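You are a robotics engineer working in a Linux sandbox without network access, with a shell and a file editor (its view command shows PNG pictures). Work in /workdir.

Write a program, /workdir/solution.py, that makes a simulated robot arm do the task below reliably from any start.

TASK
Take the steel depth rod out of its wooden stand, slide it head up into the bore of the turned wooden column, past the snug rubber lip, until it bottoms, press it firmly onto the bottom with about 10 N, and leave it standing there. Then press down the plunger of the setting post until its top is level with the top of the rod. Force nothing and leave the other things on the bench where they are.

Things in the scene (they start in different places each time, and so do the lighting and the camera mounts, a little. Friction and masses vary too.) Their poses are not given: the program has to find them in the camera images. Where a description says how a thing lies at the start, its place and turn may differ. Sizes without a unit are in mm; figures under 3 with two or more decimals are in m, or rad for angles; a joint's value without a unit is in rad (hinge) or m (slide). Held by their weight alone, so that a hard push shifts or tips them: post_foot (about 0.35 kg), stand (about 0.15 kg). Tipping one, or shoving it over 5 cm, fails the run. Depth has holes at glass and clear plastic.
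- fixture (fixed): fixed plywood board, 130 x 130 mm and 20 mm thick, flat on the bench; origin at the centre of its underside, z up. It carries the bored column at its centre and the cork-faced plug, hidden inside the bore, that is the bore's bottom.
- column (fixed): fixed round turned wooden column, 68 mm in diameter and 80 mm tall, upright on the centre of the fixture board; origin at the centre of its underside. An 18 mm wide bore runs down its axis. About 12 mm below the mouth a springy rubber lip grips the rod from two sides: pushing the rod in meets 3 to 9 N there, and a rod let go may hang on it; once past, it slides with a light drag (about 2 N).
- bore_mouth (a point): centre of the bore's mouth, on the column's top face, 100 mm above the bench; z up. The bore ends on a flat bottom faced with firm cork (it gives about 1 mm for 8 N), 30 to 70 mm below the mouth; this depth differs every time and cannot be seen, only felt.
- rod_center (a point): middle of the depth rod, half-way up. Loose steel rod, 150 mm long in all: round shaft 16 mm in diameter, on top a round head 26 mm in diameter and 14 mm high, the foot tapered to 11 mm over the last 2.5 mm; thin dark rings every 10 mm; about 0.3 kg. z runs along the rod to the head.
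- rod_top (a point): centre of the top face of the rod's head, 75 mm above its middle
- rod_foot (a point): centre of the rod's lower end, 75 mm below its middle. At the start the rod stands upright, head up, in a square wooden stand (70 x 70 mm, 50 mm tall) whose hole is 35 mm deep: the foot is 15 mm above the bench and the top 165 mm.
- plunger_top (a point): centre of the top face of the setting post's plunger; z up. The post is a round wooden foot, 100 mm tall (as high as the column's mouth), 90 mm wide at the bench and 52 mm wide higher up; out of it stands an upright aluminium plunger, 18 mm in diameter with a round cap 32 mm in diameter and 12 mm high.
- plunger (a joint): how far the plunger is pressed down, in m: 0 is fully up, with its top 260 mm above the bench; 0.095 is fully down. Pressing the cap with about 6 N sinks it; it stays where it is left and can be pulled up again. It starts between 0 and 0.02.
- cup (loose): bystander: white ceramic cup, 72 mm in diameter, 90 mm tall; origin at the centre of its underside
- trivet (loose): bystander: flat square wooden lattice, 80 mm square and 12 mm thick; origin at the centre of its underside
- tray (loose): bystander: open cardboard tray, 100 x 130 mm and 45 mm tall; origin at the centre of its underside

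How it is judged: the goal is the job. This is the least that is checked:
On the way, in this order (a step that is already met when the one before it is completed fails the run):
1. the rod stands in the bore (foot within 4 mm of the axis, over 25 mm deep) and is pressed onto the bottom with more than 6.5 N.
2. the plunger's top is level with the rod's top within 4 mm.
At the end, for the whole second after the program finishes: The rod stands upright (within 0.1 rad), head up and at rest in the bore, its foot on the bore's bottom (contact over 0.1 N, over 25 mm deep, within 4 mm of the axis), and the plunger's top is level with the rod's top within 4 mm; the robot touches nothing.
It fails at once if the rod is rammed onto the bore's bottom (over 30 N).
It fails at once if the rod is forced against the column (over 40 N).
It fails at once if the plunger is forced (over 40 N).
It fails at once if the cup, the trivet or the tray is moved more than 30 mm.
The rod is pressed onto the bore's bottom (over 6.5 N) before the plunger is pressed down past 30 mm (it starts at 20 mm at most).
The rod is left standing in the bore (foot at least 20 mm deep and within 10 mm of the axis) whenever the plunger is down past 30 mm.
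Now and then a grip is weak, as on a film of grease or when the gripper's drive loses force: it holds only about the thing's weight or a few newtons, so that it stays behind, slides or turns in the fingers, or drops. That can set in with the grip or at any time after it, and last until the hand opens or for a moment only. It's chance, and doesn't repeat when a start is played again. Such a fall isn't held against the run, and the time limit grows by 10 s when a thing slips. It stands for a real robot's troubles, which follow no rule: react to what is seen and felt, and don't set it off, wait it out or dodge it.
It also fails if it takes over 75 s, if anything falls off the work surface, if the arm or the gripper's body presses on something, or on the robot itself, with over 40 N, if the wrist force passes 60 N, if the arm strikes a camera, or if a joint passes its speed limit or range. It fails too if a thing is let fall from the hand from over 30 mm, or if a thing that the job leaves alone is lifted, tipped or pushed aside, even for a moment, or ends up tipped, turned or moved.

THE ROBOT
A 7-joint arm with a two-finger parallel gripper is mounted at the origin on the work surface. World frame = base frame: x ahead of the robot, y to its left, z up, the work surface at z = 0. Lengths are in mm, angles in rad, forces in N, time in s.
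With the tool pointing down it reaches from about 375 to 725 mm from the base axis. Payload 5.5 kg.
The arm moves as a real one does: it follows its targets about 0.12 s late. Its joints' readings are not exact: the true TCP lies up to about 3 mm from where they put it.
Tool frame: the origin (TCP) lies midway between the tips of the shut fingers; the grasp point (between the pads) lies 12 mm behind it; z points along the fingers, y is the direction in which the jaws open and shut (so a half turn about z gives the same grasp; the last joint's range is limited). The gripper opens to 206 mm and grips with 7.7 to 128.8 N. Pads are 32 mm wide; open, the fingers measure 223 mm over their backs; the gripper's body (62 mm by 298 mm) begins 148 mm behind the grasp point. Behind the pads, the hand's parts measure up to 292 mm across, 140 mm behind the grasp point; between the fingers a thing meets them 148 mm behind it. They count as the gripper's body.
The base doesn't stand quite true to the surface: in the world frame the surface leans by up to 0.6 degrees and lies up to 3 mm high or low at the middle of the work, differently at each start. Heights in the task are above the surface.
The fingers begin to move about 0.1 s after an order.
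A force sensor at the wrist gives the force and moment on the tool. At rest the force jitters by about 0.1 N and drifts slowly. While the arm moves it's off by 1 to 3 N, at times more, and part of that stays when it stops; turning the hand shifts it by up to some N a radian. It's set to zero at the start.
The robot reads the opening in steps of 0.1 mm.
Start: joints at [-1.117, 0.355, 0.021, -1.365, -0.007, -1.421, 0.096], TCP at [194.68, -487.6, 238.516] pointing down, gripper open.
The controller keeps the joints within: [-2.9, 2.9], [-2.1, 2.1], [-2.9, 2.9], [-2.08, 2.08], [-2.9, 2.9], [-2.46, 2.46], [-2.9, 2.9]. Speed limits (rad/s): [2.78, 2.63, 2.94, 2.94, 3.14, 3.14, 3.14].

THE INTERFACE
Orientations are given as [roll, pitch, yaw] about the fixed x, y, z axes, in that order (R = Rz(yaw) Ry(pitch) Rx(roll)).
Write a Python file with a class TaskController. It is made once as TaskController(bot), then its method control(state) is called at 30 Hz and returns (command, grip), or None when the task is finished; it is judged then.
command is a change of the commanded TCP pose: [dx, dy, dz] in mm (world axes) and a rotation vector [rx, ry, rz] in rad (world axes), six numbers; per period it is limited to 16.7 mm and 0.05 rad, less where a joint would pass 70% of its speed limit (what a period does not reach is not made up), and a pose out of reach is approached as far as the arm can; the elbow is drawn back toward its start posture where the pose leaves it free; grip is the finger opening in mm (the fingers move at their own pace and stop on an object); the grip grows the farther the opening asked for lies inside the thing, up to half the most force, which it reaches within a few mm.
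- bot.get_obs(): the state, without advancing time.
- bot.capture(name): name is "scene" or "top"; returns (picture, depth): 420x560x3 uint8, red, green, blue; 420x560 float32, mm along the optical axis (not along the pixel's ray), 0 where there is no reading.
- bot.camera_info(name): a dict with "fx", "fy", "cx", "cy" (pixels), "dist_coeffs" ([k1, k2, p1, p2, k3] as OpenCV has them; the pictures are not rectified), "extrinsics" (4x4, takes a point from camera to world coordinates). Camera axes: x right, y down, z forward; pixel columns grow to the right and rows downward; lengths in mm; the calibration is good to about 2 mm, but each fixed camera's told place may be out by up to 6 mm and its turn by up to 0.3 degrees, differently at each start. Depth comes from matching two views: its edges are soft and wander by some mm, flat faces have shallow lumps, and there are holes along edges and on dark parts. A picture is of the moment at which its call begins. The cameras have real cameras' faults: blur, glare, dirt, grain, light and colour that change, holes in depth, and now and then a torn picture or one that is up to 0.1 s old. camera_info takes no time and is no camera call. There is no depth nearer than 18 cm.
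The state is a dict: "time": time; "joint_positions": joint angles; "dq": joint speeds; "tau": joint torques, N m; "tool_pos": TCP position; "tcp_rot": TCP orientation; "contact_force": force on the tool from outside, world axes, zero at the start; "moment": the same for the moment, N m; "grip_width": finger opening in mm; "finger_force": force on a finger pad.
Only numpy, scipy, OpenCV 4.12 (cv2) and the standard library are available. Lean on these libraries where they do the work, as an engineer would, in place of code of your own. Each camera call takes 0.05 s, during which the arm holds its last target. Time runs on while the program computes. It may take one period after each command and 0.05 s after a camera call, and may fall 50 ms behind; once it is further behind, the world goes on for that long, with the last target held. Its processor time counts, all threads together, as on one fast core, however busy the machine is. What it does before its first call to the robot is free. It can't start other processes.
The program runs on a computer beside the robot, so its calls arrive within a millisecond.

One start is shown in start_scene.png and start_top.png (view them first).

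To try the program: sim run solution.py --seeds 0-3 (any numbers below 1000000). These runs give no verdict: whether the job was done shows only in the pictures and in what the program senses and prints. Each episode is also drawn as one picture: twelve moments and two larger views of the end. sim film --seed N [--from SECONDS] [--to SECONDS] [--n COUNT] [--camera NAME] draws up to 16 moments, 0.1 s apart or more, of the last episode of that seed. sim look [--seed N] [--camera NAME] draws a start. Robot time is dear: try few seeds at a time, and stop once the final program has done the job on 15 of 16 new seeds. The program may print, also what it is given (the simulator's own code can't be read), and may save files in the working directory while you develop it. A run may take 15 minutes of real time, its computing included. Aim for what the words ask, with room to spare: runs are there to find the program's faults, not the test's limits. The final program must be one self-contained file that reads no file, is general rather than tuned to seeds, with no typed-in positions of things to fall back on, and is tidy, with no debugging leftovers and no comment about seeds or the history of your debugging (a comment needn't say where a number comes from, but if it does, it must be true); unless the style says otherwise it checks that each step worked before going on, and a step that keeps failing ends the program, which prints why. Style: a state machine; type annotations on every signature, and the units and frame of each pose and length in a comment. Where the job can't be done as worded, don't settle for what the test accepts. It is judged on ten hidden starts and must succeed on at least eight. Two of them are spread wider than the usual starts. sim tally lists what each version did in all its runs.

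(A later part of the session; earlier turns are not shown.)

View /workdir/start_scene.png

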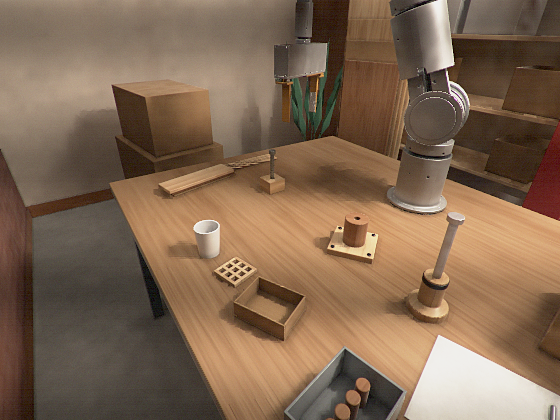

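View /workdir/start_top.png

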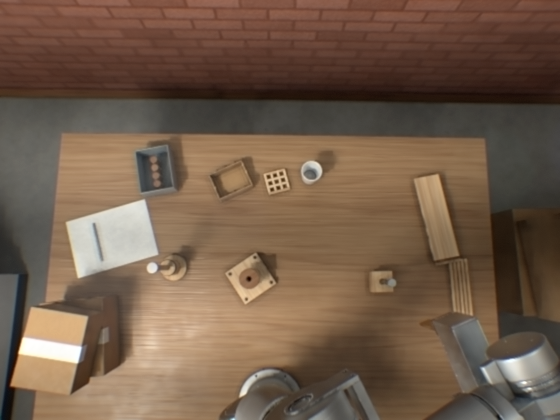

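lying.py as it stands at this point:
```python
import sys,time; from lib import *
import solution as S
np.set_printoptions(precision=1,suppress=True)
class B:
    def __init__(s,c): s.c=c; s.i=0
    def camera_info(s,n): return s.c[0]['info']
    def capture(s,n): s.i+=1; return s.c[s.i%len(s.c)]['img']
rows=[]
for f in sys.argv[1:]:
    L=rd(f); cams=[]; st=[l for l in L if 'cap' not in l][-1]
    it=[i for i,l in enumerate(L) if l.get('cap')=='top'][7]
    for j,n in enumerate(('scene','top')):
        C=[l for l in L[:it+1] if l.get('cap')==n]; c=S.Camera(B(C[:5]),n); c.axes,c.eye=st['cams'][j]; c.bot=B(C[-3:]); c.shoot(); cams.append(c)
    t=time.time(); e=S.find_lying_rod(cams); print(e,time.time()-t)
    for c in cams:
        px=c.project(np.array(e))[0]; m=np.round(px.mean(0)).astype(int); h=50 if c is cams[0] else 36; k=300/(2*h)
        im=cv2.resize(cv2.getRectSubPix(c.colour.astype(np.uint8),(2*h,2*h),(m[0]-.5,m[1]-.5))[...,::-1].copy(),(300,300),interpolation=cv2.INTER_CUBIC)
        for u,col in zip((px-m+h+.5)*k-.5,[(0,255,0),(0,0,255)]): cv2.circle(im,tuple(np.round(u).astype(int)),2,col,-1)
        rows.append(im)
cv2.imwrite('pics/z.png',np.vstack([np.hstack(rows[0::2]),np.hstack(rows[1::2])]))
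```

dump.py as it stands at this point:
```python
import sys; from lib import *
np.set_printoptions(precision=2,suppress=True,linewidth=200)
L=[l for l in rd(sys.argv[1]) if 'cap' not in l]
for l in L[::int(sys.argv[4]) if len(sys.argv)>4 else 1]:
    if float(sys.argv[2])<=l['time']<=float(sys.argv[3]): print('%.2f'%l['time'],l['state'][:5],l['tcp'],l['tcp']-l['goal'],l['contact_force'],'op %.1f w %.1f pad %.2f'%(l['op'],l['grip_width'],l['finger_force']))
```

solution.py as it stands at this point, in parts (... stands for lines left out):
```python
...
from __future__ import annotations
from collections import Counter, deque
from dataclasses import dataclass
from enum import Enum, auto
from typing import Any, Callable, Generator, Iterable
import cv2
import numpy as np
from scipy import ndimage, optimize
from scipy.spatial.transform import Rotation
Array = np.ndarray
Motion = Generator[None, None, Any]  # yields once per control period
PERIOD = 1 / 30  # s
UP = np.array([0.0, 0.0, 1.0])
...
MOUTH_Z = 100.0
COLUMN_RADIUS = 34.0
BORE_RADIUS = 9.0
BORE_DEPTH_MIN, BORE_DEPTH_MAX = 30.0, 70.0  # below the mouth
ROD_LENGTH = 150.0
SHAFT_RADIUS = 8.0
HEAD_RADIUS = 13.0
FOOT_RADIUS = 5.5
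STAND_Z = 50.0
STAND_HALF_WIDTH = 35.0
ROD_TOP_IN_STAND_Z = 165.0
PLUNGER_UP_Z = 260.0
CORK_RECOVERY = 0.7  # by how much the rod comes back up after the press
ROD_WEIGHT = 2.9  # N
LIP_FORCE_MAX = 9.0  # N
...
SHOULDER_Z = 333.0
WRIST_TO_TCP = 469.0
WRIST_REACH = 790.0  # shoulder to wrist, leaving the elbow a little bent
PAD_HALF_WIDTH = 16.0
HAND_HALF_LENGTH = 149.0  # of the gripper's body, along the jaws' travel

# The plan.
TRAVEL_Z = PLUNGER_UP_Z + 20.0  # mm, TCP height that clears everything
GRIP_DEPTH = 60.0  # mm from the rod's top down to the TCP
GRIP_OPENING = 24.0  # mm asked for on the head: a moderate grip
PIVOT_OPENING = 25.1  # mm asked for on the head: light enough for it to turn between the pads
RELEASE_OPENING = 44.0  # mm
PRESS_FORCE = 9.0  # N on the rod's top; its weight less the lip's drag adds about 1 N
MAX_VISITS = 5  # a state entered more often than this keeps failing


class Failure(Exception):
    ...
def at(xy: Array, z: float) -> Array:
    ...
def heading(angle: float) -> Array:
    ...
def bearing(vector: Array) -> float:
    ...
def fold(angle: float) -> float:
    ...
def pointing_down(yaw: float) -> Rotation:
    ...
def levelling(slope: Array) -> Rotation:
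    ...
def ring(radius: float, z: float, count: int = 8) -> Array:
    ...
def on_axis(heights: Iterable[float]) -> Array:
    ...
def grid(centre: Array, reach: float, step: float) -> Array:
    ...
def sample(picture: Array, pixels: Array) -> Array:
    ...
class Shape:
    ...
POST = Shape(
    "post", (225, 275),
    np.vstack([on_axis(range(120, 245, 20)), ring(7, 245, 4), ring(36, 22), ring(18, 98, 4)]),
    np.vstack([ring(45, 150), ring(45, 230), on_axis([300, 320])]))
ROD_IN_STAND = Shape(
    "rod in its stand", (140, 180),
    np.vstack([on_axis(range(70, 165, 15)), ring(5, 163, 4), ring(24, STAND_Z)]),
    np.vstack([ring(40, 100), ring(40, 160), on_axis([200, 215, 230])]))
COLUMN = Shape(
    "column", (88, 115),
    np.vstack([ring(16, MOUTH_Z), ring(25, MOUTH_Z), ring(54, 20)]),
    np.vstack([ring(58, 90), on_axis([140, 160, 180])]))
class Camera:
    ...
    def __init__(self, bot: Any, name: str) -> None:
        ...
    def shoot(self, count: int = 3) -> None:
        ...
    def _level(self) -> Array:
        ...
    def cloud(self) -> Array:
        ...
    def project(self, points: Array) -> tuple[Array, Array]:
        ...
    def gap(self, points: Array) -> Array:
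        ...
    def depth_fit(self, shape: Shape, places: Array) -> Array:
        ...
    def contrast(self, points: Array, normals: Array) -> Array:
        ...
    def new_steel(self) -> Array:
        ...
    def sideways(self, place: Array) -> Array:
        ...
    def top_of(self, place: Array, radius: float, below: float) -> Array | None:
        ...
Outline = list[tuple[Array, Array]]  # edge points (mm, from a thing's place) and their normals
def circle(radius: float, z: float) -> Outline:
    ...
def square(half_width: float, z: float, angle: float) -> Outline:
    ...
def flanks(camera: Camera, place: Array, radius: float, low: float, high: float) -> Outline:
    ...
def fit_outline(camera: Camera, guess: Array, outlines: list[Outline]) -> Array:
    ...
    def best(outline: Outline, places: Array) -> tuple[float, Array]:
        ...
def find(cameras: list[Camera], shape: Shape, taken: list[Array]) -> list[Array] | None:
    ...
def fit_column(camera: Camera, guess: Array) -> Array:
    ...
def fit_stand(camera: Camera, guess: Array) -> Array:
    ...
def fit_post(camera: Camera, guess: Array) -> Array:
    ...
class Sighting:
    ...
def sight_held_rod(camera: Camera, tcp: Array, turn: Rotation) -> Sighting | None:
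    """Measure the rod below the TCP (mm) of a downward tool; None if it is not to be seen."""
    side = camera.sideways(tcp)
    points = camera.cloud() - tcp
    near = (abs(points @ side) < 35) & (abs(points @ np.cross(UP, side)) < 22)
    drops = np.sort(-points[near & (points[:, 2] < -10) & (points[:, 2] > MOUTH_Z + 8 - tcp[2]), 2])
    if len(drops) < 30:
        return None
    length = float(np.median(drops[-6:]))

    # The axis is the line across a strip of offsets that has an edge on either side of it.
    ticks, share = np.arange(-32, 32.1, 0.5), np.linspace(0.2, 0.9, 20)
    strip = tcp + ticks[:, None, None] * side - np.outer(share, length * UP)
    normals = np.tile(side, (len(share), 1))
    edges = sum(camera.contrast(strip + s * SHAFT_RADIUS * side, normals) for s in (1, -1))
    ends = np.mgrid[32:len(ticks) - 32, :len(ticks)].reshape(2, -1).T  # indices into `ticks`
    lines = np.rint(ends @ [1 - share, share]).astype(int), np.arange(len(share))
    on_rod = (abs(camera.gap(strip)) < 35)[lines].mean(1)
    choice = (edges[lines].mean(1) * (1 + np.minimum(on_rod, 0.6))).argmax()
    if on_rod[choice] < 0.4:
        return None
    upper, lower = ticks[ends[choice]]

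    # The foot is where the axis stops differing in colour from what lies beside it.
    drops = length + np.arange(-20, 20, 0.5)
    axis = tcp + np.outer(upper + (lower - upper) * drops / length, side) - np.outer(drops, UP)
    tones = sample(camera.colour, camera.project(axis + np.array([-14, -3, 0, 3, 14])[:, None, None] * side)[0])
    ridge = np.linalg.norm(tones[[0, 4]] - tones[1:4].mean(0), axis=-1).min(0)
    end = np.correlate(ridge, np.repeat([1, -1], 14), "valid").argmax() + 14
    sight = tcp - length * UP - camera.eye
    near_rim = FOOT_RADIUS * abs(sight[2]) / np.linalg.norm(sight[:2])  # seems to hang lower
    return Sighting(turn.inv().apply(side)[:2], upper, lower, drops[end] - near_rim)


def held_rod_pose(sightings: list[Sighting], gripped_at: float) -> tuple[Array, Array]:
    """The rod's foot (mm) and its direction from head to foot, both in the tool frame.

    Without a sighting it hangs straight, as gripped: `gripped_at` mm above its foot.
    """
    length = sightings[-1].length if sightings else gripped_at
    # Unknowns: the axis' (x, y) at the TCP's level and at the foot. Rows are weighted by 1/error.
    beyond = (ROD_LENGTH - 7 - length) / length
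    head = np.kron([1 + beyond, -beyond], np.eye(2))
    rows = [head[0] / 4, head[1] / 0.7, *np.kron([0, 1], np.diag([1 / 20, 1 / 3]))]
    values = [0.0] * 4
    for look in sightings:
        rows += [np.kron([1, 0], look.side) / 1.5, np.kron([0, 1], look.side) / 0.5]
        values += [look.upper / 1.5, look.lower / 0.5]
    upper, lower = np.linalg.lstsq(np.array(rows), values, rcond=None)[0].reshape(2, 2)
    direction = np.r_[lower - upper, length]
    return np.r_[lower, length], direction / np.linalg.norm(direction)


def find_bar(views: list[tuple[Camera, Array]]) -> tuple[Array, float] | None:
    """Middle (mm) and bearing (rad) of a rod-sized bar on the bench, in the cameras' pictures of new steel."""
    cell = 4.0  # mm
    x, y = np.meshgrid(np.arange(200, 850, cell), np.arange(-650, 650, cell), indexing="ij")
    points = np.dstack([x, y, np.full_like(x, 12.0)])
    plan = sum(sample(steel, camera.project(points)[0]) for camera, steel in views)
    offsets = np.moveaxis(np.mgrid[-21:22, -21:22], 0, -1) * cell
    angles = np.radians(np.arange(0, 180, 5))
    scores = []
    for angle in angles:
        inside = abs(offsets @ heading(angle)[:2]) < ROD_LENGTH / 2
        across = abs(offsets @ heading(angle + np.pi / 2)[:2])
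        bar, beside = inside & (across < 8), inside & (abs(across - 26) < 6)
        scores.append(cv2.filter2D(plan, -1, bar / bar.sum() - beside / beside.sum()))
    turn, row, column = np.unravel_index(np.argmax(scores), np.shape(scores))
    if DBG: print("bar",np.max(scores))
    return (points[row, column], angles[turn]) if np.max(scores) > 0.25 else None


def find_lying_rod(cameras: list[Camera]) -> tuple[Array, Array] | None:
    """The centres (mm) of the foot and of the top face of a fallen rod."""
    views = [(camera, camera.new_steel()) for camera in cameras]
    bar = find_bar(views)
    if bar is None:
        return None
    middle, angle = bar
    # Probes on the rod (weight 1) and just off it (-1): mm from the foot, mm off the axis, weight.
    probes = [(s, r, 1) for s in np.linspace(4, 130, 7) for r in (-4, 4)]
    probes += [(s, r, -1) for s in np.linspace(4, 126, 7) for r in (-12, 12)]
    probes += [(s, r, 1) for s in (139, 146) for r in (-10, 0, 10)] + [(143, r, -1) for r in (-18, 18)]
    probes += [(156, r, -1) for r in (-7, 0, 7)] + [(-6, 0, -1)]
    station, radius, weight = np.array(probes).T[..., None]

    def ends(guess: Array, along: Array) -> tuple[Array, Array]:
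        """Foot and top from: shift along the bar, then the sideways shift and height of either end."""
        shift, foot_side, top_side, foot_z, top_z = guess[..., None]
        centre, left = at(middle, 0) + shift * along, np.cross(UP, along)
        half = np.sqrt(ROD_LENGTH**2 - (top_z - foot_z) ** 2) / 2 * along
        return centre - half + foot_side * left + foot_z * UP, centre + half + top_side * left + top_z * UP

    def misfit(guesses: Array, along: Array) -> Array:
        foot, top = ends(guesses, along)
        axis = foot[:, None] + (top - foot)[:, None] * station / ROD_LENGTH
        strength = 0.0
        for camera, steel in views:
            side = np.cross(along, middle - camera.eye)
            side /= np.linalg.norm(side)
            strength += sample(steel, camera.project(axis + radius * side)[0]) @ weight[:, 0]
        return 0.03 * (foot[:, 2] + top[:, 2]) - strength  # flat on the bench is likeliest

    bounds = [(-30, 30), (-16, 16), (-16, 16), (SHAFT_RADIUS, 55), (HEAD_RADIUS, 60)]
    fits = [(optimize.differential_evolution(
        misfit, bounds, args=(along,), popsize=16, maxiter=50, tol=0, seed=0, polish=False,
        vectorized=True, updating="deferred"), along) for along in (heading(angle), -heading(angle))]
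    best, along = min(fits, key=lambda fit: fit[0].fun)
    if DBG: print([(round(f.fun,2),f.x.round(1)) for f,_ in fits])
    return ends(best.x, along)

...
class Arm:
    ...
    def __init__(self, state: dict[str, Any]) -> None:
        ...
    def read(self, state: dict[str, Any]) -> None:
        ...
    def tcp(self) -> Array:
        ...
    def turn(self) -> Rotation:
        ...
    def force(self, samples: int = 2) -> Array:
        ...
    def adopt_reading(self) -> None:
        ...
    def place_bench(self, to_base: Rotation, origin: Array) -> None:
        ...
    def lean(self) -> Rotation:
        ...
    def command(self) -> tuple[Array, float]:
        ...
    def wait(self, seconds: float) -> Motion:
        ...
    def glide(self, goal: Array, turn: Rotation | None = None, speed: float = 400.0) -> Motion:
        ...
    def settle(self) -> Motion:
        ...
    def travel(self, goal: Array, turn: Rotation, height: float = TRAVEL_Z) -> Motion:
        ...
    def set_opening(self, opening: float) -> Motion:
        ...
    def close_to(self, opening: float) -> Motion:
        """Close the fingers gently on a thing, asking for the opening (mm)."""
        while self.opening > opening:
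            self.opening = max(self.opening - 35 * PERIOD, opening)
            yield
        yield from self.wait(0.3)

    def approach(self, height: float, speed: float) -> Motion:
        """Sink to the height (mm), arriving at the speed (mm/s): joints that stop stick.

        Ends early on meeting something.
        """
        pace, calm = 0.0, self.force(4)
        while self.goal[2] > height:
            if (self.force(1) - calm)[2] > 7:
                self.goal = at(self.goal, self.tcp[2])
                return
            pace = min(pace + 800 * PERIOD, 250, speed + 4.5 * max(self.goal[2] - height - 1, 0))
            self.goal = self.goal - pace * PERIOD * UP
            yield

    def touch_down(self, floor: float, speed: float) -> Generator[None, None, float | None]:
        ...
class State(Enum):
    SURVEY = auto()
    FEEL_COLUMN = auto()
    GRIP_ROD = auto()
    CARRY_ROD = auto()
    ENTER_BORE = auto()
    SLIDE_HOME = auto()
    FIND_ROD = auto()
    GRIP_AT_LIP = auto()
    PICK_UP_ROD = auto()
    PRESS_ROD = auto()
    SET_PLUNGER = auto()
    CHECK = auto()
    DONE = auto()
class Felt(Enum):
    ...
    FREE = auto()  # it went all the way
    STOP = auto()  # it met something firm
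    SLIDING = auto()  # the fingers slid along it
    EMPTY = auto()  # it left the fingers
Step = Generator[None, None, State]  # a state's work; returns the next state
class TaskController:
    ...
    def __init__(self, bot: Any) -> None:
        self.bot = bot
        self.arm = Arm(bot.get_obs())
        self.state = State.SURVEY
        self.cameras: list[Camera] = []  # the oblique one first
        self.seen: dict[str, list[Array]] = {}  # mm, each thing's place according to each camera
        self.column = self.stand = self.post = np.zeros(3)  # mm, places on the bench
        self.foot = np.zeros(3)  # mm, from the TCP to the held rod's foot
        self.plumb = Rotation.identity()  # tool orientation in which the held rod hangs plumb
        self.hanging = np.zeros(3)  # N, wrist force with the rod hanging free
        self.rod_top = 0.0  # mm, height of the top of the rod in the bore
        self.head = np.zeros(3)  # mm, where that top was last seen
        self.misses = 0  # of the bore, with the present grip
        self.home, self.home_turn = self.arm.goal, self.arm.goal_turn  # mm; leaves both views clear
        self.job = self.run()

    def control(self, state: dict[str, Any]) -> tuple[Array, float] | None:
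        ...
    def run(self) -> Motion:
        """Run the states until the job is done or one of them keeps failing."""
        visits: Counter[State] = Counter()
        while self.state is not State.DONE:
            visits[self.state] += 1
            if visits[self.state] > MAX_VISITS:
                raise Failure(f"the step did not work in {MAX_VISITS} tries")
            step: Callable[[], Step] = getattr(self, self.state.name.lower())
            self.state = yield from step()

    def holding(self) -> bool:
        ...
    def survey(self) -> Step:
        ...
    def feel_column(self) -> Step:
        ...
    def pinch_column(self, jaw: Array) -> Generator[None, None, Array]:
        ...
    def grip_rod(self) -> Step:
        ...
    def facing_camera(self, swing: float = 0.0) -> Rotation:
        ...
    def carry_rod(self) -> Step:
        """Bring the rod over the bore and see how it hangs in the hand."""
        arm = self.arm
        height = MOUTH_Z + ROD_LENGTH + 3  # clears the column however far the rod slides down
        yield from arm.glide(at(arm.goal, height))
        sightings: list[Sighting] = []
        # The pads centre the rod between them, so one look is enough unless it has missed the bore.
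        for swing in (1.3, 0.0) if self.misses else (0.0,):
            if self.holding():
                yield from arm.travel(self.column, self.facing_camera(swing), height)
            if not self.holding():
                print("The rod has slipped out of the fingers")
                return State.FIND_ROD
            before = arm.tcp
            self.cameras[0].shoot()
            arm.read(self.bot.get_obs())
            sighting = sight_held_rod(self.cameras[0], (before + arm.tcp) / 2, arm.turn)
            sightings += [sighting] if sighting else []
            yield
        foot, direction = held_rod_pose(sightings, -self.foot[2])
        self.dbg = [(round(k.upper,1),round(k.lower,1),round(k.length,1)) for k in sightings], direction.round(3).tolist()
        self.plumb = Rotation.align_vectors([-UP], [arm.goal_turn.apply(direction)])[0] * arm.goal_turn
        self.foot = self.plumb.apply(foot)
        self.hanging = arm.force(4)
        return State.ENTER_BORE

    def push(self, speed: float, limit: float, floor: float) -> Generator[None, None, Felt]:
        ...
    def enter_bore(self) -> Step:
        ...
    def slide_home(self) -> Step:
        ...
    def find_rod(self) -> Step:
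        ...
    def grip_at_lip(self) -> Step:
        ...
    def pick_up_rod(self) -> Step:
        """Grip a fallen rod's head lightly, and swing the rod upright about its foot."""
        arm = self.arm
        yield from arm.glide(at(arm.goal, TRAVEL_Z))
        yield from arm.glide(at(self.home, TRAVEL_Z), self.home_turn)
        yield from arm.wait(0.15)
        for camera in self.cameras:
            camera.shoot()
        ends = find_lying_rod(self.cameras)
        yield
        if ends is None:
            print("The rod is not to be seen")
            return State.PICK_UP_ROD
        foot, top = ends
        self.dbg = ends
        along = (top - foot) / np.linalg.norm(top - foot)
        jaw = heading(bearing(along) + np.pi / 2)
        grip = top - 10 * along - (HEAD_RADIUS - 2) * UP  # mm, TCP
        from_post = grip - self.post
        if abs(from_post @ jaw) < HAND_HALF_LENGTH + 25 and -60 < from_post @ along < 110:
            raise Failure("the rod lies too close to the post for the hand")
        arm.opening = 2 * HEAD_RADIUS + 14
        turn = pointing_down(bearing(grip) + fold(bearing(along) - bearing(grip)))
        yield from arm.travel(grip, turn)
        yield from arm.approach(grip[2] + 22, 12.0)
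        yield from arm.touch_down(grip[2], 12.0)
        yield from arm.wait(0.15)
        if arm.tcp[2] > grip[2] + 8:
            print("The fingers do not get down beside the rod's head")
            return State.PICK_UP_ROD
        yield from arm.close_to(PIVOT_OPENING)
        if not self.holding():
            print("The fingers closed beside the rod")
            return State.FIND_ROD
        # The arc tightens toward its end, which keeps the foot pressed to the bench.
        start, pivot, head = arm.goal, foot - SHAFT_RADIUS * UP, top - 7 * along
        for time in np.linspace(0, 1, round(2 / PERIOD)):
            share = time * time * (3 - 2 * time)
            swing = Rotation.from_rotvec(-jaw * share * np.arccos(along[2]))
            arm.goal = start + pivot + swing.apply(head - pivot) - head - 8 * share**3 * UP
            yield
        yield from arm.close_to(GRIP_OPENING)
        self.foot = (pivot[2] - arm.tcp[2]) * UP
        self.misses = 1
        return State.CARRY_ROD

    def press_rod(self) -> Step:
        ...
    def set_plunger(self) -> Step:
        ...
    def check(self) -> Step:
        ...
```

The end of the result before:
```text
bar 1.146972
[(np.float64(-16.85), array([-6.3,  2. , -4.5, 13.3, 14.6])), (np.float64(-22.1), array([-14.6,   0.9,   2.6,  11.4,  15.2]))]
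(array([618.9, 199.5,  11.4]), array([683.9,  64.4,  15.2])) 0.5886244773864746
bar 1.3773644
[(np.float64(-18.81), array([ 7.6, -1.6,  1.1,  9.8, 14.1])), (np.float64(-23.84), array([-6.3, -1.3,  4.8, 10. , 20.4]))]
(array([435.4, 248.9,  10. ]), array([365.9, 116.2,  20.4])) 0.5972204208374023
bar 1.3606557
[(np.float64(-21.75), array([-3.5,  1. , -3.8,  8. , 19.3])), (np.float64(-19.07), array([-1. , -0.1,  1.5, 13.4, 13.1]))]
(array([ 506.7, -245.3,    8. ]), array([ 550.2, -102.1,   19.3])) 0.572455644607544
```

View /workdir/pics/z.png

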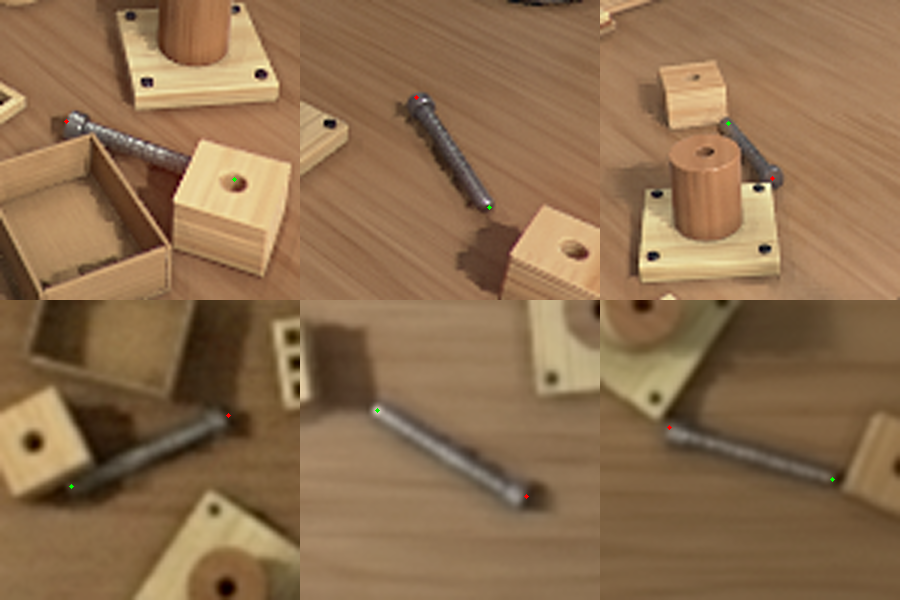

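```bash
cd /workdir; python3 - <<'E'
s=open('solution.py').read()
s=s.replace("return 0.03 * (foot","return 0.2 * (foot").replace("np.max(scores) > 0.25","np.max(scores) > 0.45")
a=s.index("        grip = top - 10 * along"); b=s.index("        yield from arm.close_to(PIVOT_OPENING)")
s=s[:a]+'''        # Failing the first time, the pads go farther along the shaft, away from what the head has met.
        inset = 10 if self.visits[self.state] % 2 else 19  # mm from the top face
        grip = top - inset * along - (HEAD_RADIUS - 1.5) * UP  # mm, TCP
        around = np.vstack([camera.cloud() for camera in self.cameras]) - grip
        under_fingers = (abs(around @ along) < PAD_HALF_WIDTH) & (abs(around @ jaw) < 28)
        from_post = grip - self.post
        if (around[under_fingers, 2] > 36).sum() > 8 or (
                abs(from_post @ jaw) < HAND_HALF_LENGTH + 25 and -60 < from_post @ along < 110):
            raise Failure("there is no room for the hand where the rod has fallen")
        arm.opening = 2 * HEAD_RADIUS + 14
        turn = pointing_down(bearing(grip) + fold(bearing(along) - bearing(grip)))
        yield from arm.travel(grip, turn)
        yield from arm.approach(grip[2] + 26, 7.0)
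        if (yield from arm.touch_down(grip[2] + 8, 7.0)) is not None:
            print("The fingers do not get down beside the rod's head")
            return State.PICK_UP_ROD
        if (yield from arm.touch_down(grip[2], 6.0)) is not None:
            arm.goal = arm.goal + UP
'''+s[b:]
s=s.replace("        visits: Counter[State] = Counter()\n","").replace("            visits[self.state] += 1\n            if visits[","            self.visits[self.state] += 1\n            if self.visits[").replace("        self.cameras: list","        self.visits: Counter[State] = Counter()\n        self.cameras: list")
open('solution.py','w').write(s)
E
python3 lying.py data/r6451889497.log data/r6451914544.log data/r6452183138.log
. ./injf.sh; F='^seed|peaks|MODE|/workdir/data|^    [A-Z\[]|^    [2-9][0-9]\.';  inj 2-4 "[('CARRY_ROD',1.1,27,99),('CARRY_ROD',1.25,27,99),('CARRY_ROD',1.4,27,99)]"| grep -E "$F"
```

```text
bar 1.146972
[(np.float64(-12.56), array([-1.1,  3.2, -3.7,  9.5, 13.5])), (np.float64(-17.87), array([-15.5,  -0.5,   2.9,   8.1,  15.5]))]
(array([617.3, 199.7,   8.1]), array([683.8,  65.4,  15.5])) 0.5207531452178955
bar 1.3773644
[(np.float64(-15.2), array([ 5.9, -0.7,  1.2,  8.1, 13.1])), (np.float64(-19.14), array([-2.4, -2.1,  3. ,  8. , 17. ]))]
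(array([432.9, 246. ,   8. ]), array([362.4, 113.8,  17. ])) 0.40713024139404297
bar 1.3606557
[(np.float64(-17.15), array([-3.7,  1.1, -3.5,  8. , 18.6])), (np.float64(-15.26), array([-5.2,  1.1, -1. ,  8.1, 13. ]))]
(array([ 506.6, -245.6,    8. ]), array([ 549.8, -102.2,   18.6])) 0.5793130397796631
seed 2: ran (27.5 s, 0.88 s of it while the program computed)
  peaks (forces smoothed over 0.04 s; joint_speed as a share of its limit): {'wrist_N': 9.94, 'joint_speed': 0.46}
    /workdir/data/r6663953954.log
    MODE ('CARRY_ROD', 1.4, 27, 99)
    The rod has slipped out of the fingers
    21.8 FIND_ROD tcp [527.2  58.3 253.6] tcp-col [ -1.1  -1.  253.6]
    22.7 PICK_UP_ROD 
    [(np.float64(-18.65), array([-2.1,  2.5, -3.1,  8. , 15.7])), (np.float64(-15.91), array([ 0.6,  2.9, -1.5,  8.1, 14.8]))]
    Stopped in PICK_UP_ROD: there is no room for the hand where the rod has fallen
seed 3: ran (44.88 s, 0.8 s of it while the program computed)
  peaks (forces smoothed over 0.04 s; joint_speed as a share of its limit): {'wrist_N': 55.32, 'joint_speed': 0.43}
    /workdir/data/r6663810612.log
    MODE ('CARRY_ROD', 1.1, 27, 99)
    The rod has slipped out of the fingers
    22.2 FIND_ROD tcp [523.5  48.8 254.4] tcp-col [ -1.1  -3.1 254.4]
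    23.0 PICK_UP_ROD 
    [(np.float64(-11.72), array([  1.4, -10.7,  -4.6,  37.8,  13.2])), (np.float64(-14.64), array([ 0.8,  2.4, 12.7,  9.9, 41. ]))]
    38.6 CARRY_ROD 
    43.2 ENTER_BORE foot [  2.4  -8.  -75.1] seen ([(np.float64(0.5), np.float64(16.5), np.float64(152.1)), (np.float64(4.0), np.float64(32.0), np.float64(68.1))], [0.33, 0.055, 0.942]) grip 41.4 24.99
    Stopped in ENTER_BORE: the hand met something in its way
seed 4: ran (46.93 s, 1.65 s of it while the program computed)
  peaks (forces smoothed over 0.04 s; joint_speed as a share of its limit): {'wrist_N': 14.67, 'joint_speed': 0.4}
    /workdir/data/r6663951254.log
    MODE ('CARRY_ROD', 1.25, 27, 99)
    The rod has slipped out of the fingers
    20.5 FIND_ROD tcp [647.6 -75.8 254.1] tcp-col [ -0.2  -0.2 254.1]
    21.4 PICK_UP_ROD 
    [(np.float64(-4.94), array([-4.3, -1.6, -0.1,  8. , 13. ])), (np.float64(-3.51), array([-3.9,  0.2,  0.4,  8. , 13.1]))]
    The fingers do not get down beside the rod's head
    [(np.float64(-3.79), array([-4.1, -3.4,  3. ,  8.1, 13. ])), (np.float64(-3.47), array([-7.6,  0.5, -3. ,  8. , 13. ]))]
    The fingers do not get down beside the rod's head
    [(np.float64(-4.62), array([-5. , -2.7,  0.9,  8. , 13. ])), (np.float64(-3.21), array([-11. ,   1.9,  -3. ,   8. ,  13.1]))]
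    Stopped in PICK_UP_ROD: there is no room for the hand where the rod has fallen
seed 2 drawn, picture: /workdir/pics/film_30_2.png
seed 3 drawn, picture: /workdir/pics/film_30_3.png
seed 4 drawn, picture: /workdir/pics/film_30_4.png
```

```bash
cd /workdir; python3 lying.py data/r6663953954.log data/r6663810612.log data/r6663951254.log; sim film --seed 3 --from 32 --to 44.8 --n 12 --camera scene
```

View /workdir/pics/z.png

View /workdir/pics/film_30_3.png

```text
bar 1.3752413
[(np.float64(-18.65), array([-2.1,  2.5, -3.1,  8. , 15.7])), (np.float64(-15.91), array([ 0.6,  2.9, -1.5,  8.1, 14.8]))]
(array([ 401.2, -206.7,    8. ]), array([469.6, -73.3,  15.7])) 0.4540133476257324
bar 1.1143339
[(np.float64(-11.72), array([  1.4, -10.7,  -4.6,  37.8,  13.2])), (np.float64(-14.64), array([ 0.8,  2.4, 12.7,  9.9, 41. ]))]
(array([486.4, 242.6,   9.9]), array([496.7,  95.9,  41. ])) 0.42391252517700195
bar 0.5714297
[(np.float64(-4.94), array([-4.3, -1.6, -0.1,  8. , 13. ])), (np.float64(-3.51), array([-3.9,  0.2,  0.4,  8. , 13.1]))]
(array([ 535.9, -254.5,    8. ]), array([ 598., -118.,   13.])) 0.39156341552734375
picture: /workdir/pics/part_2_3.png
```

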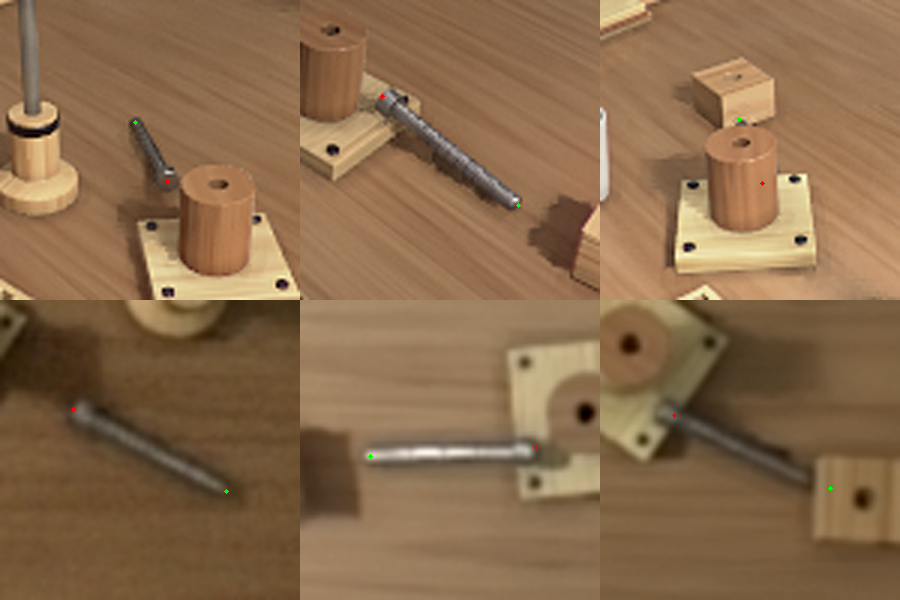

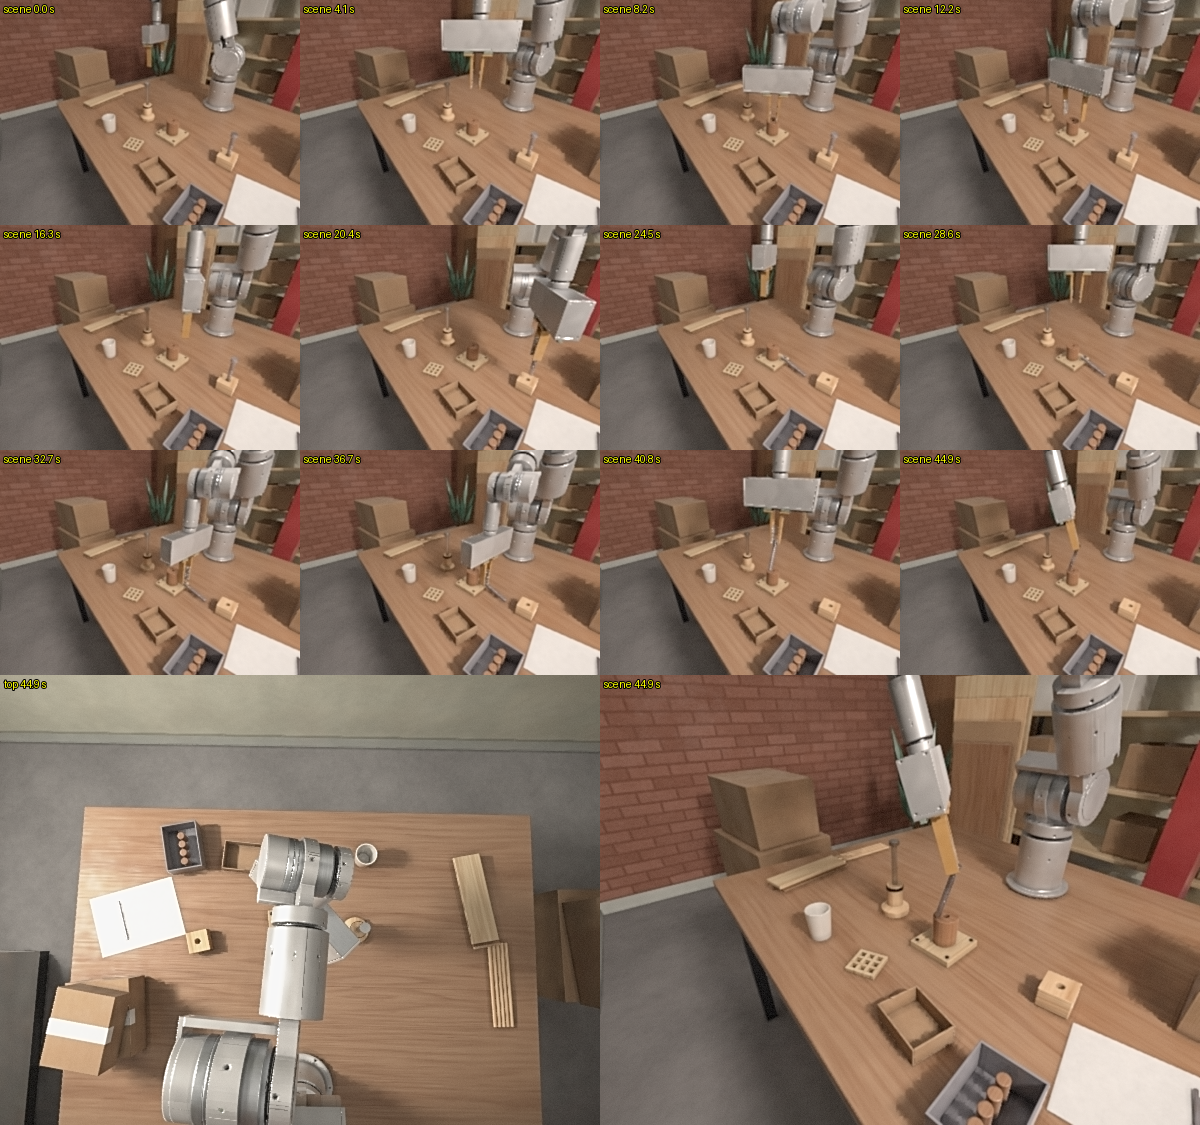

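```bash
cd /workdir; python3 dump.py data/r6663810612.log 35 39.3 3; python3 - <<'E'
s=open('solution.py').read()
s=s.replace('''@ weight[:, 0]
''','''@ weight[:, 0]
            skin = np.nan_to_num(camera.gap(axis[:, spine]) + 5, nan=np.inf)  # mm off the rod's surface
            strength += 0.8 * np.exp(-((skin / 9) ** 2)).sum(1)
''').replace("    station, radius, weight = np.array(probes).T[..., None]\n","    station, radius, weight = np.array(probes).T[..., None]\n    spine = np.flatnonzero((weight > 0) & (radius > 0))  # one probe at each station on the rod\n").replace("return 0.2 * (foot","return 0.08 * (foot")
open('solution.py','w').write(s)
E
python3 lying.py data/r6451889497.log data/r6451914544.log data/r6452183138.log data/r6663953954.log data/r6663810612.log data/r6663951254.log
```

View /workdir/pics/z.png

```text
35.09 PICK_ [496.13 105.23  31.09] [ 0.11 -0.39  1.25] [-1.32 -1.13 -0.29] op 40.0 w 40.0 pad 0.00
35.19 PICK_ [496.13 105.22  30.49] [ 0.12 -0.4   1.25] [-1.21 -1.29 -0.46] op 40.0 w 40.0 pad 0.00
35.29 PICK_ [496.13 105.23  29.89] [ 0.12 -0.39  1.24] [-1.47 -1.05 -0.16] op 40.0 w 40.0 pad 0.00
35.39 PICK_ [496.12 105.23  29.29] [ 0.11 -0.39  1.25] [-1.25 -1.01 -0.1 ] op 40.0 w 40.0 pad 0.00
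35.49 PICK_ [496.14 105.23  28.69] [ 0.13 -0.39  1.25] [-1.46 -1.39  0.14] op 40.0 w 40.0 pad 0.00
35.59 PICK_ [496.16 105.24  28.1 ] [ 0.15 -0.38  0.86] [-1.07 -1.14 -0.19] op 37.7 w 40.0 pad 0.00
35.69 PICK_ [496.02 105.19  27.62] [ 0.01 -0.42  0.37] [-0.94 -1.11  0.05] op 34.2 w 39.4 pad 0.00
35.79 PICK_ [495.9  105.16  27.51] [-0.12 -0.46  0.27] [-0.85 -1.45 -0.07] op 30.7 w 36.5 pad 0.00
35.89 PICK_ [496.23 105.25  27.69] [ 0.22 -0.37  0.44] [-0.93 -1.29 -0.08] op 27.2 w 32.9 pad 0.00
35.99 PICK_ [496.38 105.3   27.76] [ 0.36 -0.32  0.52] [-1.38 -1.3   0.09] op 25.1 w 29.5 pad 0.11
36.09 PICK_ [496.34 105.29  27.72] [ 0.33 -0.32  0.48] [-1.02 -1.14 -0.08] op 25.1 w 26.2 pad 0.00
36.19 PICK_ [496.37 105.29  27.7 ] [ 0.36 -0.33  0.45] [-1.   -1.2  -0.19] op 25.1 w 25.6 pad 16.30
36.29 PICK_ [496.39 105.29  27.68] [ 0.38 -0.33  0.43] [-1.5  -1.29  0.13] op 25.1 w 25.4 pad 16.91
36.39 PICK_ [496.41 105.29  27.67] [ 0.42 -0.71 -1.01] [-1.59 -1.43  0.03] op 25.1 w 25.4 pad 16.92
36.49 PICK_ [496.79 105.51  27.92] [ 0.89 -1.69 -4.82] [-1.87 -1.82 -1.59] op 25.1 w 25.4 pad 16.90
36.59 PICK_ [496.65 106.2   28.94] [  0.9   -3.14 -10.13] [-0.83 -1.38 -3.08] op 25.1 w 25.4 pad 16.93
36.69 PICK_ [494.69 107.45  33.2 ] [ -0.83  -5.13 -14.06] [-1.93 -1.03 -4.02] op 25.1 w 25.4 pad 16.92
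36.79 PICK_ [494.73 110.61  41.78] [ -0.47  -6.54 -15.06] [-1.56 -1.82 -3.49] op 25.1 w 25.4 pad 16.89
36.89 PICK_ [495.23 115.36  52.54] [  0.45  -7.84 -14.76] [-0.87 -1.53 -2.43] op 25.1 w 25.4 pad 16.87
36.99 PICK_ [495.12 121.21  63.69] [  0.89  -9.63 -14.43] [-0.61 -1.78 -2.99] op 25.1 w 25.4 pad 16.82
37.09 PICK_ [494.63 127.57  74.74] [  1.04 -12.48 -14.02] [-0.77 -1.63 -3.14] op 25.1 w 25.4 pad 16.69
37.19 PICK_ [494.41 134.14  85.69] [  1.57 -16.55 -13.02] [-0.93 -1.76 -3.37] op 25.1 w 25.4 pad 16.50
37.29 PICK_ [493.82 144.25  95.91] [  1.81 -18.29 -11.64] [-0.73 -1.3  -2.49] op 25.1 w 25.4 pad 16.22
37.39 PICK_ [492.9  157.06 105.04] [  1.78 -18.17  -9.9 ] [-0.21 -1.4  -2.35] op 25.1 w 25.4 pad 15.95
37.49 PICK_ [491.91 170.21 112.9 ] [  1.72 -18.14  -7.8 ] [-0.7  -1.32 -2.25] op 25.1 w 25.4 pad 15.84
37.59 PICK_ [490.93 183.28 119.2 ] [  1.66 -18.11  -5.56] [-0.76 -1.46 -3.03] op 25.1 w 25.4 pad 15.89
37.69 PICK_ [490.19 196.51 124.6 ] [  1.8  -17.37  -2.63] [-1.45 -1.33 -2.88] op 25.1 w 25.4 pad 15.87
37.79 PICK_ [489.85 209.63 129.37] [  2.26 -15.71   1.02] [-0.94 -0.98 -1.72] op 25.1 w 25.4 pad 15.87
37.89 PICK_ [489.21 221.6  131.44] [  2.32 -13.72   2.99] [-1.   -0.58 -2.16] op 25.1 w 25.4 pad 15.63
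37.99 PICK_ [487.91 231.93 130.65] [  1.59 -11.51   2.7 ] [-0.69 -0.9  -2.7 ] op 25.1 w 25.4 pad 15.38
38.09 PICK_ [486.63 240.4  128.96] [ 0.74 -8.93  1.71] [-0.65 -1.14 -3.06] op 25.1 w 25.4 pad 15.22
38.19 PICK_ [485.88 246.93 127.65] [ 0.21 -5.74  0.93] [-1.1  -1.39 -3.  ] op 25.1 w 25.4 pad 15.12
38.29 PICK_ [485.71 251.12 127.05] [ 0.09 -2.22  0.45] [-1.34 -1.26 -1.41] op 24.0 w 25.4 pad 15.15
38.39 PICK_ [485.63 252.91 126.87] [ 0.01 -0.43  0.27] [-0.98 -1.38 -1.59] op 24.0 w 25.4 pad 15.15
38.49 PICK_ [485.58 253.04 126.88] [-0.04 -0.3   0.28] [-0.93 -1.75 -2.69] op 24.0 w 25.0 pad 40.87
38.59 PICK_ [485.57 253.04 126.88] [-0.05 -0.29  0.28] [-0.76 -1.74 -2.73] op 24.0 w 25.0 pad 41.37
38.69 CARRY [485.48 253.14 126.91] [-0.13 -0.2  -6.11] [-0.54 -1.76 -2.78] op 24.0 w 25.0 pad 41.39
38.79 CARRY [483.93 252.48 128.26] [ -1.68  -0.85 -21.42] [-1.32 -1.09 -4.78] op 24.0 w 25.0 pad 41.38
38.89 CARRY [481.63 250.82 137.36] [ -3.98  -2.51 -35.4 ] [-2.47 -1.89 -5.48] op 24.0 w 25.0 pad 41.39
38.99 CARRY [481.93 251.01 157.82] [ -3.69  -2.32 -40.57] [-1.31 -2.04 -4.2 ] op 24.0 w 25.0 pad 41.40
39.09 CARRY [482.76 253.24 184.12] [ -2.86  -0.09 -38.63] [-1.17 -1.11 -2.47] op 24.0 w 25.0 pad 41.41
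39.19 CARRY [483.75 255.12 210.64] [ -1.86   1.79 -31.35] [-1.38 -0.88 -2.07] op 24.0 w 25.0 pad 41.40
39.29 CARRY [484.93 256.05 233.28] [ -0.69   2.72 -18.96] [-0.69 -0.79 -1.68] op 24.0 w 25.0 pad 41.40
bar 1.146972
[(np.float64(-25.36), array([ 6.1,  0.4, -2.5, 12.7, 13. ])), (np.float64(-32.61), array([-15.1,  -0.5,   3.1,   8.6,  15.9]))]
(array([617.5, 199.4,   8.6]), array([684.1,  65.1,  15.9])) 0.4410514831542969
bar 1.3773644
[(np.float64(-29.68), array([ 5.8, -0.5,  0.4,  8.4, 13. ])), (np.float64(-34.89), array([-3.7, -2.2,  3.4,  8.1, 17.7]))]
(array([433.4, 247.2,   8.1]), array([363.4, 114.7,  17.7])) 0.4564793109893799
bar 1.3606557
[(np.float64(-32.35), array([-5.3, -0. , -3.8,  8.7, 18.7])), (np.float64(-28.82), array([-1.7, -0.4,  1. , 11.8, 13. ]))]
(array([ 507.3, -247.4,    8.7]), array([ 549.6, -103.8,   18.7])) 0.5172126293182373
bar 1.3752413
[(np.float64(-34.17), array([-2.1,  1. , -2.8,  8.4, 16.5])), (np.float64(-29.71), array([ 1.4,  3.4, -0.3, 15.3, 13.1]))]
(array([ 402.6, -207.4,    8.4]), array([469.3, -73.3,  16.5])) 0.47062182426452637
bar 1.1143339
[(np.float64(-28.9), array([-1.4, -9.2, -3.8, 34.7, 13. ])), (np.float64(-32.4), array([ 1.1,  3.5, 11.6, 10.2, 39.7]))]
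(array([487.5, 242.4,  10.2]), array([495.6,  95.4,  39.7])) 0.6871078014373779
bar 0.5714297
[(np.float64(-12.53), array([-4.4,  0.6,  0.8, 12.7, 24.9])), (np.float64(-11.2), array([-4.8, -0.5, -0.2, 22.4, 13.8]))]
(array([ 534. , -253.5,   12.7]), array([ 597. , -117.9,   24.9])) 0.5554654598236084
```

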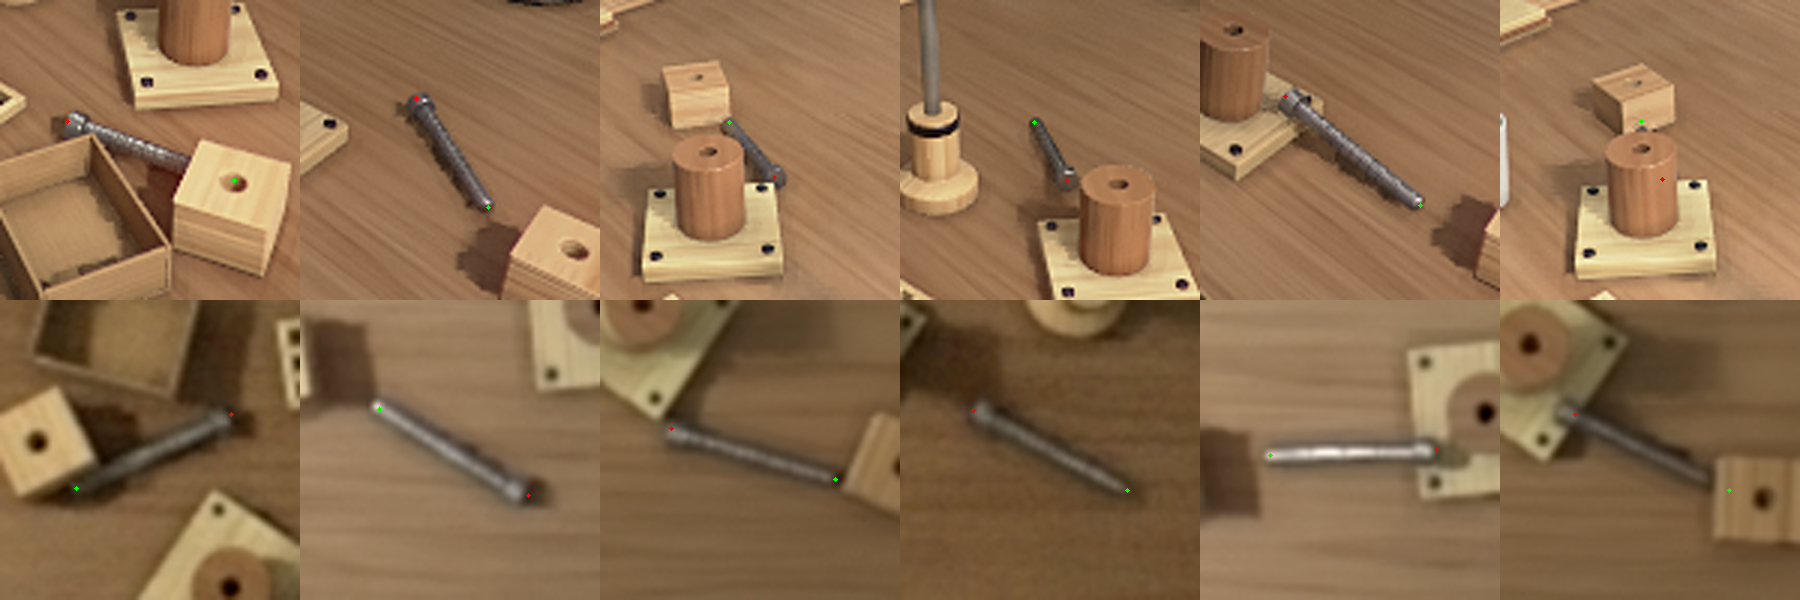

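```bash
cd /workdir; python3 - <<'E'
s=open('solution.py').read()
s=s.replace("probes += [(s, r, 1) for s in (139, 146) for r in (-10, 0, 10)] + [(143, r, -1) for r in (-18, 18)]","probes += [(s, r, 2) for s in (139, 146) for r in (-10, 0, 10)] + [(143, r, -2) for r in (-18, 18)]").replace("[(156, r, -1) for r in (-7, 0, 7)]","[(156, r, -3) for r in (-7, 0, 7)]").replace("(weight 1) and just off it (-1)","(weight above 0) and just off it")
s=s.replace("PIVOT_OPENING = 25.1  # mm asked for on the head: light enough for it to turn between the pads","PIVOT_FORCE = 5.0  # N per pad: light enough for the head to turn between them")
s=s.replace("        yield from arm.close_to(PIVOT_OPENING)\n","""        yield from arm.close_to(2 * HEAD_RADIUS)
        for _ in range(round(0.7 / PERIOD)):
            arm.trim_grip(PIVOT_FORCE)
            yield
""").replace("- 8 * share**3 * UP\n","- 8 * share**3 * UP\n            arm.trim_grip(PIVOT_FORCE)\n")
s=s.replace('''    def approach(''','''    def trim_grip(self, force: float) -> None:
        """Nudge the opening toward the one that gives the pad force (N)."""
        self.opening += 0.15 * (self.pad_force - force) * PERIOD

    def approach(''')
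s=s.replace("near = (abs(points @ side) < 35) & (abs(points @ np.cross(UP, side)) < 22)","near = (abs(points @ side) < 60) & (abs(points @ np.cross(UP, side)) < 22)")
s=s.replace("np.arange(-32, 32.1, 0.5)","np.arange(-60, 60.1, 0.5)").replace("np.mgrid[32:len(ticks) - 32, :len(ticks)]","np.mgrid[80:len(ticks) - 80, :len(ticks)]")
s=s.replace("for swing in (1.3, 0.0)","for swing in (1.5, 0.0)")
s=s.replace("            sightings += [sighting] if sighting else []\n","            if sighting and sighting.length > -self.foot[2] - 20:  # it can only have slid down\n                sightings.append(sighting)\n")
s=s.replace("np.diag([1 / 20, 1 / 3])","np.diag([1 / 30, 1 / 3])")
open('solution.py','w').write(s)
E
python3 lying.py data/r6451889497.log data/r6451914544.log data/r6452183138.log data/r6663953954.log data/r6663810612.log data/r6663951254.log
. ./injf.sh; F='^seed|peaks|MODE|/workdir/data|^    [A-Z\[]|^    [2-9][0-9]\.';  inj 3-5 "[('CARRY_ROD',1.1,27,99),('CARRY_ROD',1.2,27,99),('CARRY_ROD',1.3,27,99)]"| grep -E "$F"
```

```text
bar 1.146972
[(np.float64(-26.63), array([-3. ,  1.3, -4.2, 13.1, 13. ])), (np.float64(-40.53), array([-15.2,  -1.4,   3.6,   8.5,  16.2]))]
(array([616.6, 199.1,   8.5]), array([684.5,  65.4,  16.2])) 0.6377074718475342
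bar 1.3773644
[(np.float64(-32.57), array([ 6.2, -0.8,  1.4,  8.4, 13.1])), (np.float64(-42.05), array([-4.7, -2.8,  4.9,  8. , 19. ]))]
(array([433.3, 248.3,   8. ]), array([365.2, 114.9,  19. ])) 0.6776943206787109
bar 1.3606557
[(np.float64(-35.83), array([-3.3,  1. , -3.9,  8.1, 18.8])), (np.float64(-31.44), array([-1.6, -0.7,  1.2, 11.4, 13.2]))]
(array([ 506.8, -245.2,    8.1]), array([ 550.2, -102. ,   18.8])) 0.6471502780914307
bar 1.3752413
[(np.float64(-36.84), array([-3. ,  1.3, -3.2,  8.3, 18. ])), (np.float64(-32.5), array([-0.2,  3.2, -1. , 11.8, 15.1]))]
(array([ 401.9, -208. ,    8.3]), array([469.2, -74.2,  18. ])) 0.6482377052307129
bar 1.1143339
[(np.float64(-32.52), array([ -1.4, -12.3,  -2.5,  34.8,  13.1])), (np.float64(-38.35), array([ 1.3,  0.9, 11.9,  8.1, 39.8]))]
(array([484.9, 242. ,   8.1]), array([495.9,  95.3,  39.8])) 0.6365537643432617
bar 0.5714297
[(np.float64(-14.38), array([-4.6,  0.2,  0.9, 12.5, 25.3])), (np.float64(-12.7), array([-4.8, -0.1, -0.3, 20.7, 14.2]))]
(array([ 534.3, -253.8,   12.5]), array([ 596.8, -118.1,   25.3])) 0.6512916088104248
seed 3: ran (76.23 s, 1.07 s of it while the program computed)
  peaks (forces smoothed over 0.04 s; joint_speed as a share of its limit): {'wrist_N': 12.64, 'joint_speed': 0.5}
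    /workdir/data/r6802959747.log
    MODE ('CARRY_ROD', 1.1, 27, 99)
    20.0 CARRY_ROD 
    The rod has slipped out of the fingers
    22.2 FIND_ROD tcp [523.5  48.8 254.4] tcp-col [ -1.1  -3.1 254.4]
    23.1 PICK_UP_ROD 
    [(np.float64(-33.62), array([-5.9, -8.1,  0.2, 34.1, 13.2])), (np.float64(-40.04), array([ 6.7,  0.8,  8. ,  8.1, 38.7]))]
    39.4 CARRY_ROD 
    44.0 ENTER_BORE foot [   1.8   -2.4 -136.6] seen ([(np.float64(1.5), np.float64(5.5), np.float64(152.1)), (np.float64(2.5), np.float64(55.0), np.float64(125.1))], [0.382, 0.01, 0.924]) grip 43.8 24.99
    The rod's foot missed the bore
    46.5 CARRY_ROD 
    51.2 ENTER_BORE foot [   1.8   -2.5 -136. ] seen ([(np.float64(1.0), np.float64(7.0), np.float64(155.4)), (np.float64(2.5), np.float64(55.5), np.float64(124.2))], [0.387, 0.018, 0.922]) grip 43.8 24.99
    60.2 SLIDE_HOME foot-col [-2.8 -3.1 94. ]
    64.0 FIND_ROD tcp [520.   51.  193.4] tcp-col [ -4.6  -0.9 193.4]
    65.1 PRESS_ROD top 0.0 [523.   52.3 204.9]
    68.9 SET_PLUNGER top 208.5 [523.   52.3 204.9]
    74.1 CHECK 
    Done: the bore is 41.5 mm deep
    74.9 DONE (array([524.1,  52. , 205.5]), array([ 522.8, -176.5,  207.1]))
seed 4: ran (67.34 s, 1.16 s of it while the program computed)
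  peaks (forces smoothed over 0.04 s; joint_speed as a share of its limit): {'wrist_N': 27.01, 'joint_speed': 0.58}
    /workdir/data/r6803098188.log
    MODE ('CARRY_ROD', 1.2, 27, 99)
    The rod has slipped out of the fingers
    20.5 FIND_ROD tcp [647.6 -75.8 254.1] tcp-col [ -0.2  -0.2 254.1]
    21.3 PICK_UP_ROD 
    [(np.float64(-24.75), array([-5.9, -3. , -2.9, 10.6, 26.7])), (np.float64(-17.62), array([ 1.4,  3.9,  3.6, 33.6, 13.8]))]
    36.5 CARRY_ROD 
    40.9 ENTER_BORE foot [   2.6   -2.  -125. ] seen ([(np.float64(2.0), np.float64(0.5), np.float64(124.6)), (np.float64(4.0), np.float64(-9.5), np.float64(124.7))], [-0.102, 0.006, 0.995]) grip 44.7 24.99
    The rod's foot missed the bore
    44.0 CARRY_ROD 
    48.8 ENTER_BORE foot [   2.5   -1.9 -123.6] seen ([(np.float64(1.0), np.float64(1.0), np.float64(135.3)), (np.float64(4.0), np.float64(-10.5), np.float64(123.2))], [-0.11, 0.012, 0.994]) grip 44.7 24.99
    The rod's foot missed the bore
    58.0 CARRY_ROD 
    62.7 ENTER_BORE foot [   2.4   -2.  -122.5] seen ([(np.float64(2.0), np.float64(0.5), np.float64(105.6)), (np.float64(4.0), np.float64(-12.0), np.float64(121.9))], [-0.123, 0.008, 0.992]) grip 44.7 24.99
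    Stopped in ENTER_BORE: the hand met something in its way
seed 5: stopped at 70.09 s: the program stopped with an error, or used up its computing time (70.09 s, 1.76 s of it while the program computed)
  peaks (forces smoothed over 0.04 s; joint_speed as a share of its limit): {'wrist_N': 11.6, 'joint_speed': 0.55}
    Traceback (most recent call last):
    OSError: [Errno 27] File too large
    /workdir/data/r6803306165.log
    MODE ('CARRY_ROD', 1.3, 27, 99)
    The rod has slipped out of the fingers
    21.6 FIND_ROD tcp [638.6  26.9 254.1] tcp-col [  0.   -1.1 254.1]
    22.4 PICK_UP_ROD 
    [(np.float64(-26.2), array([ 0.4, -4.3,  3.4, 11.1, 13. ])), (np.float64(-25.51), array([-4.4, -0.6, -1.6,  8.1, 19.3]))]
    The fingers closed beside the rod
    36.4 FIND_ROD tcp [600.6 164.7   1.4] tcp-col [-38.  136.6   1.4]
    38.0 PICK_UP_ROD 
    [(np.float64(-25.35), array([-0.7, -5.1,  1.5, 12.8, 13.9])), (np.float64(-25.19), array([-2.2, -0.9,  5. ,  8.5, 20.3]))]
    The fingers closed beside the rod
    52.5 FIND_ROD tcp [610.5 160.8   2.4] tcp-col [-28.1 132.8   2.4]
    54.1 PICK_UP_ROD 
    [(np.float64(-26.24), array([ 3.1, -6.6,  3.3,  8.2, 13.2])), (np.float64(-24.68), array([-0.4, -1.4,  2.4,  8.6, 19.4]))]
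    The fingers closed beside the rod
    68.5 FIND_ROD tcp [598.9 166.6   1.6] tcp-col [-39.7 138.5   1.6]
seed 3 drawn, picture: /workdir/pics/film_33_3.png
seed 4 drawn, picture: /workdir/pics/film_33_4.png
seed 5 drawn, picture: /workdir/pics/film_33_5.png
```

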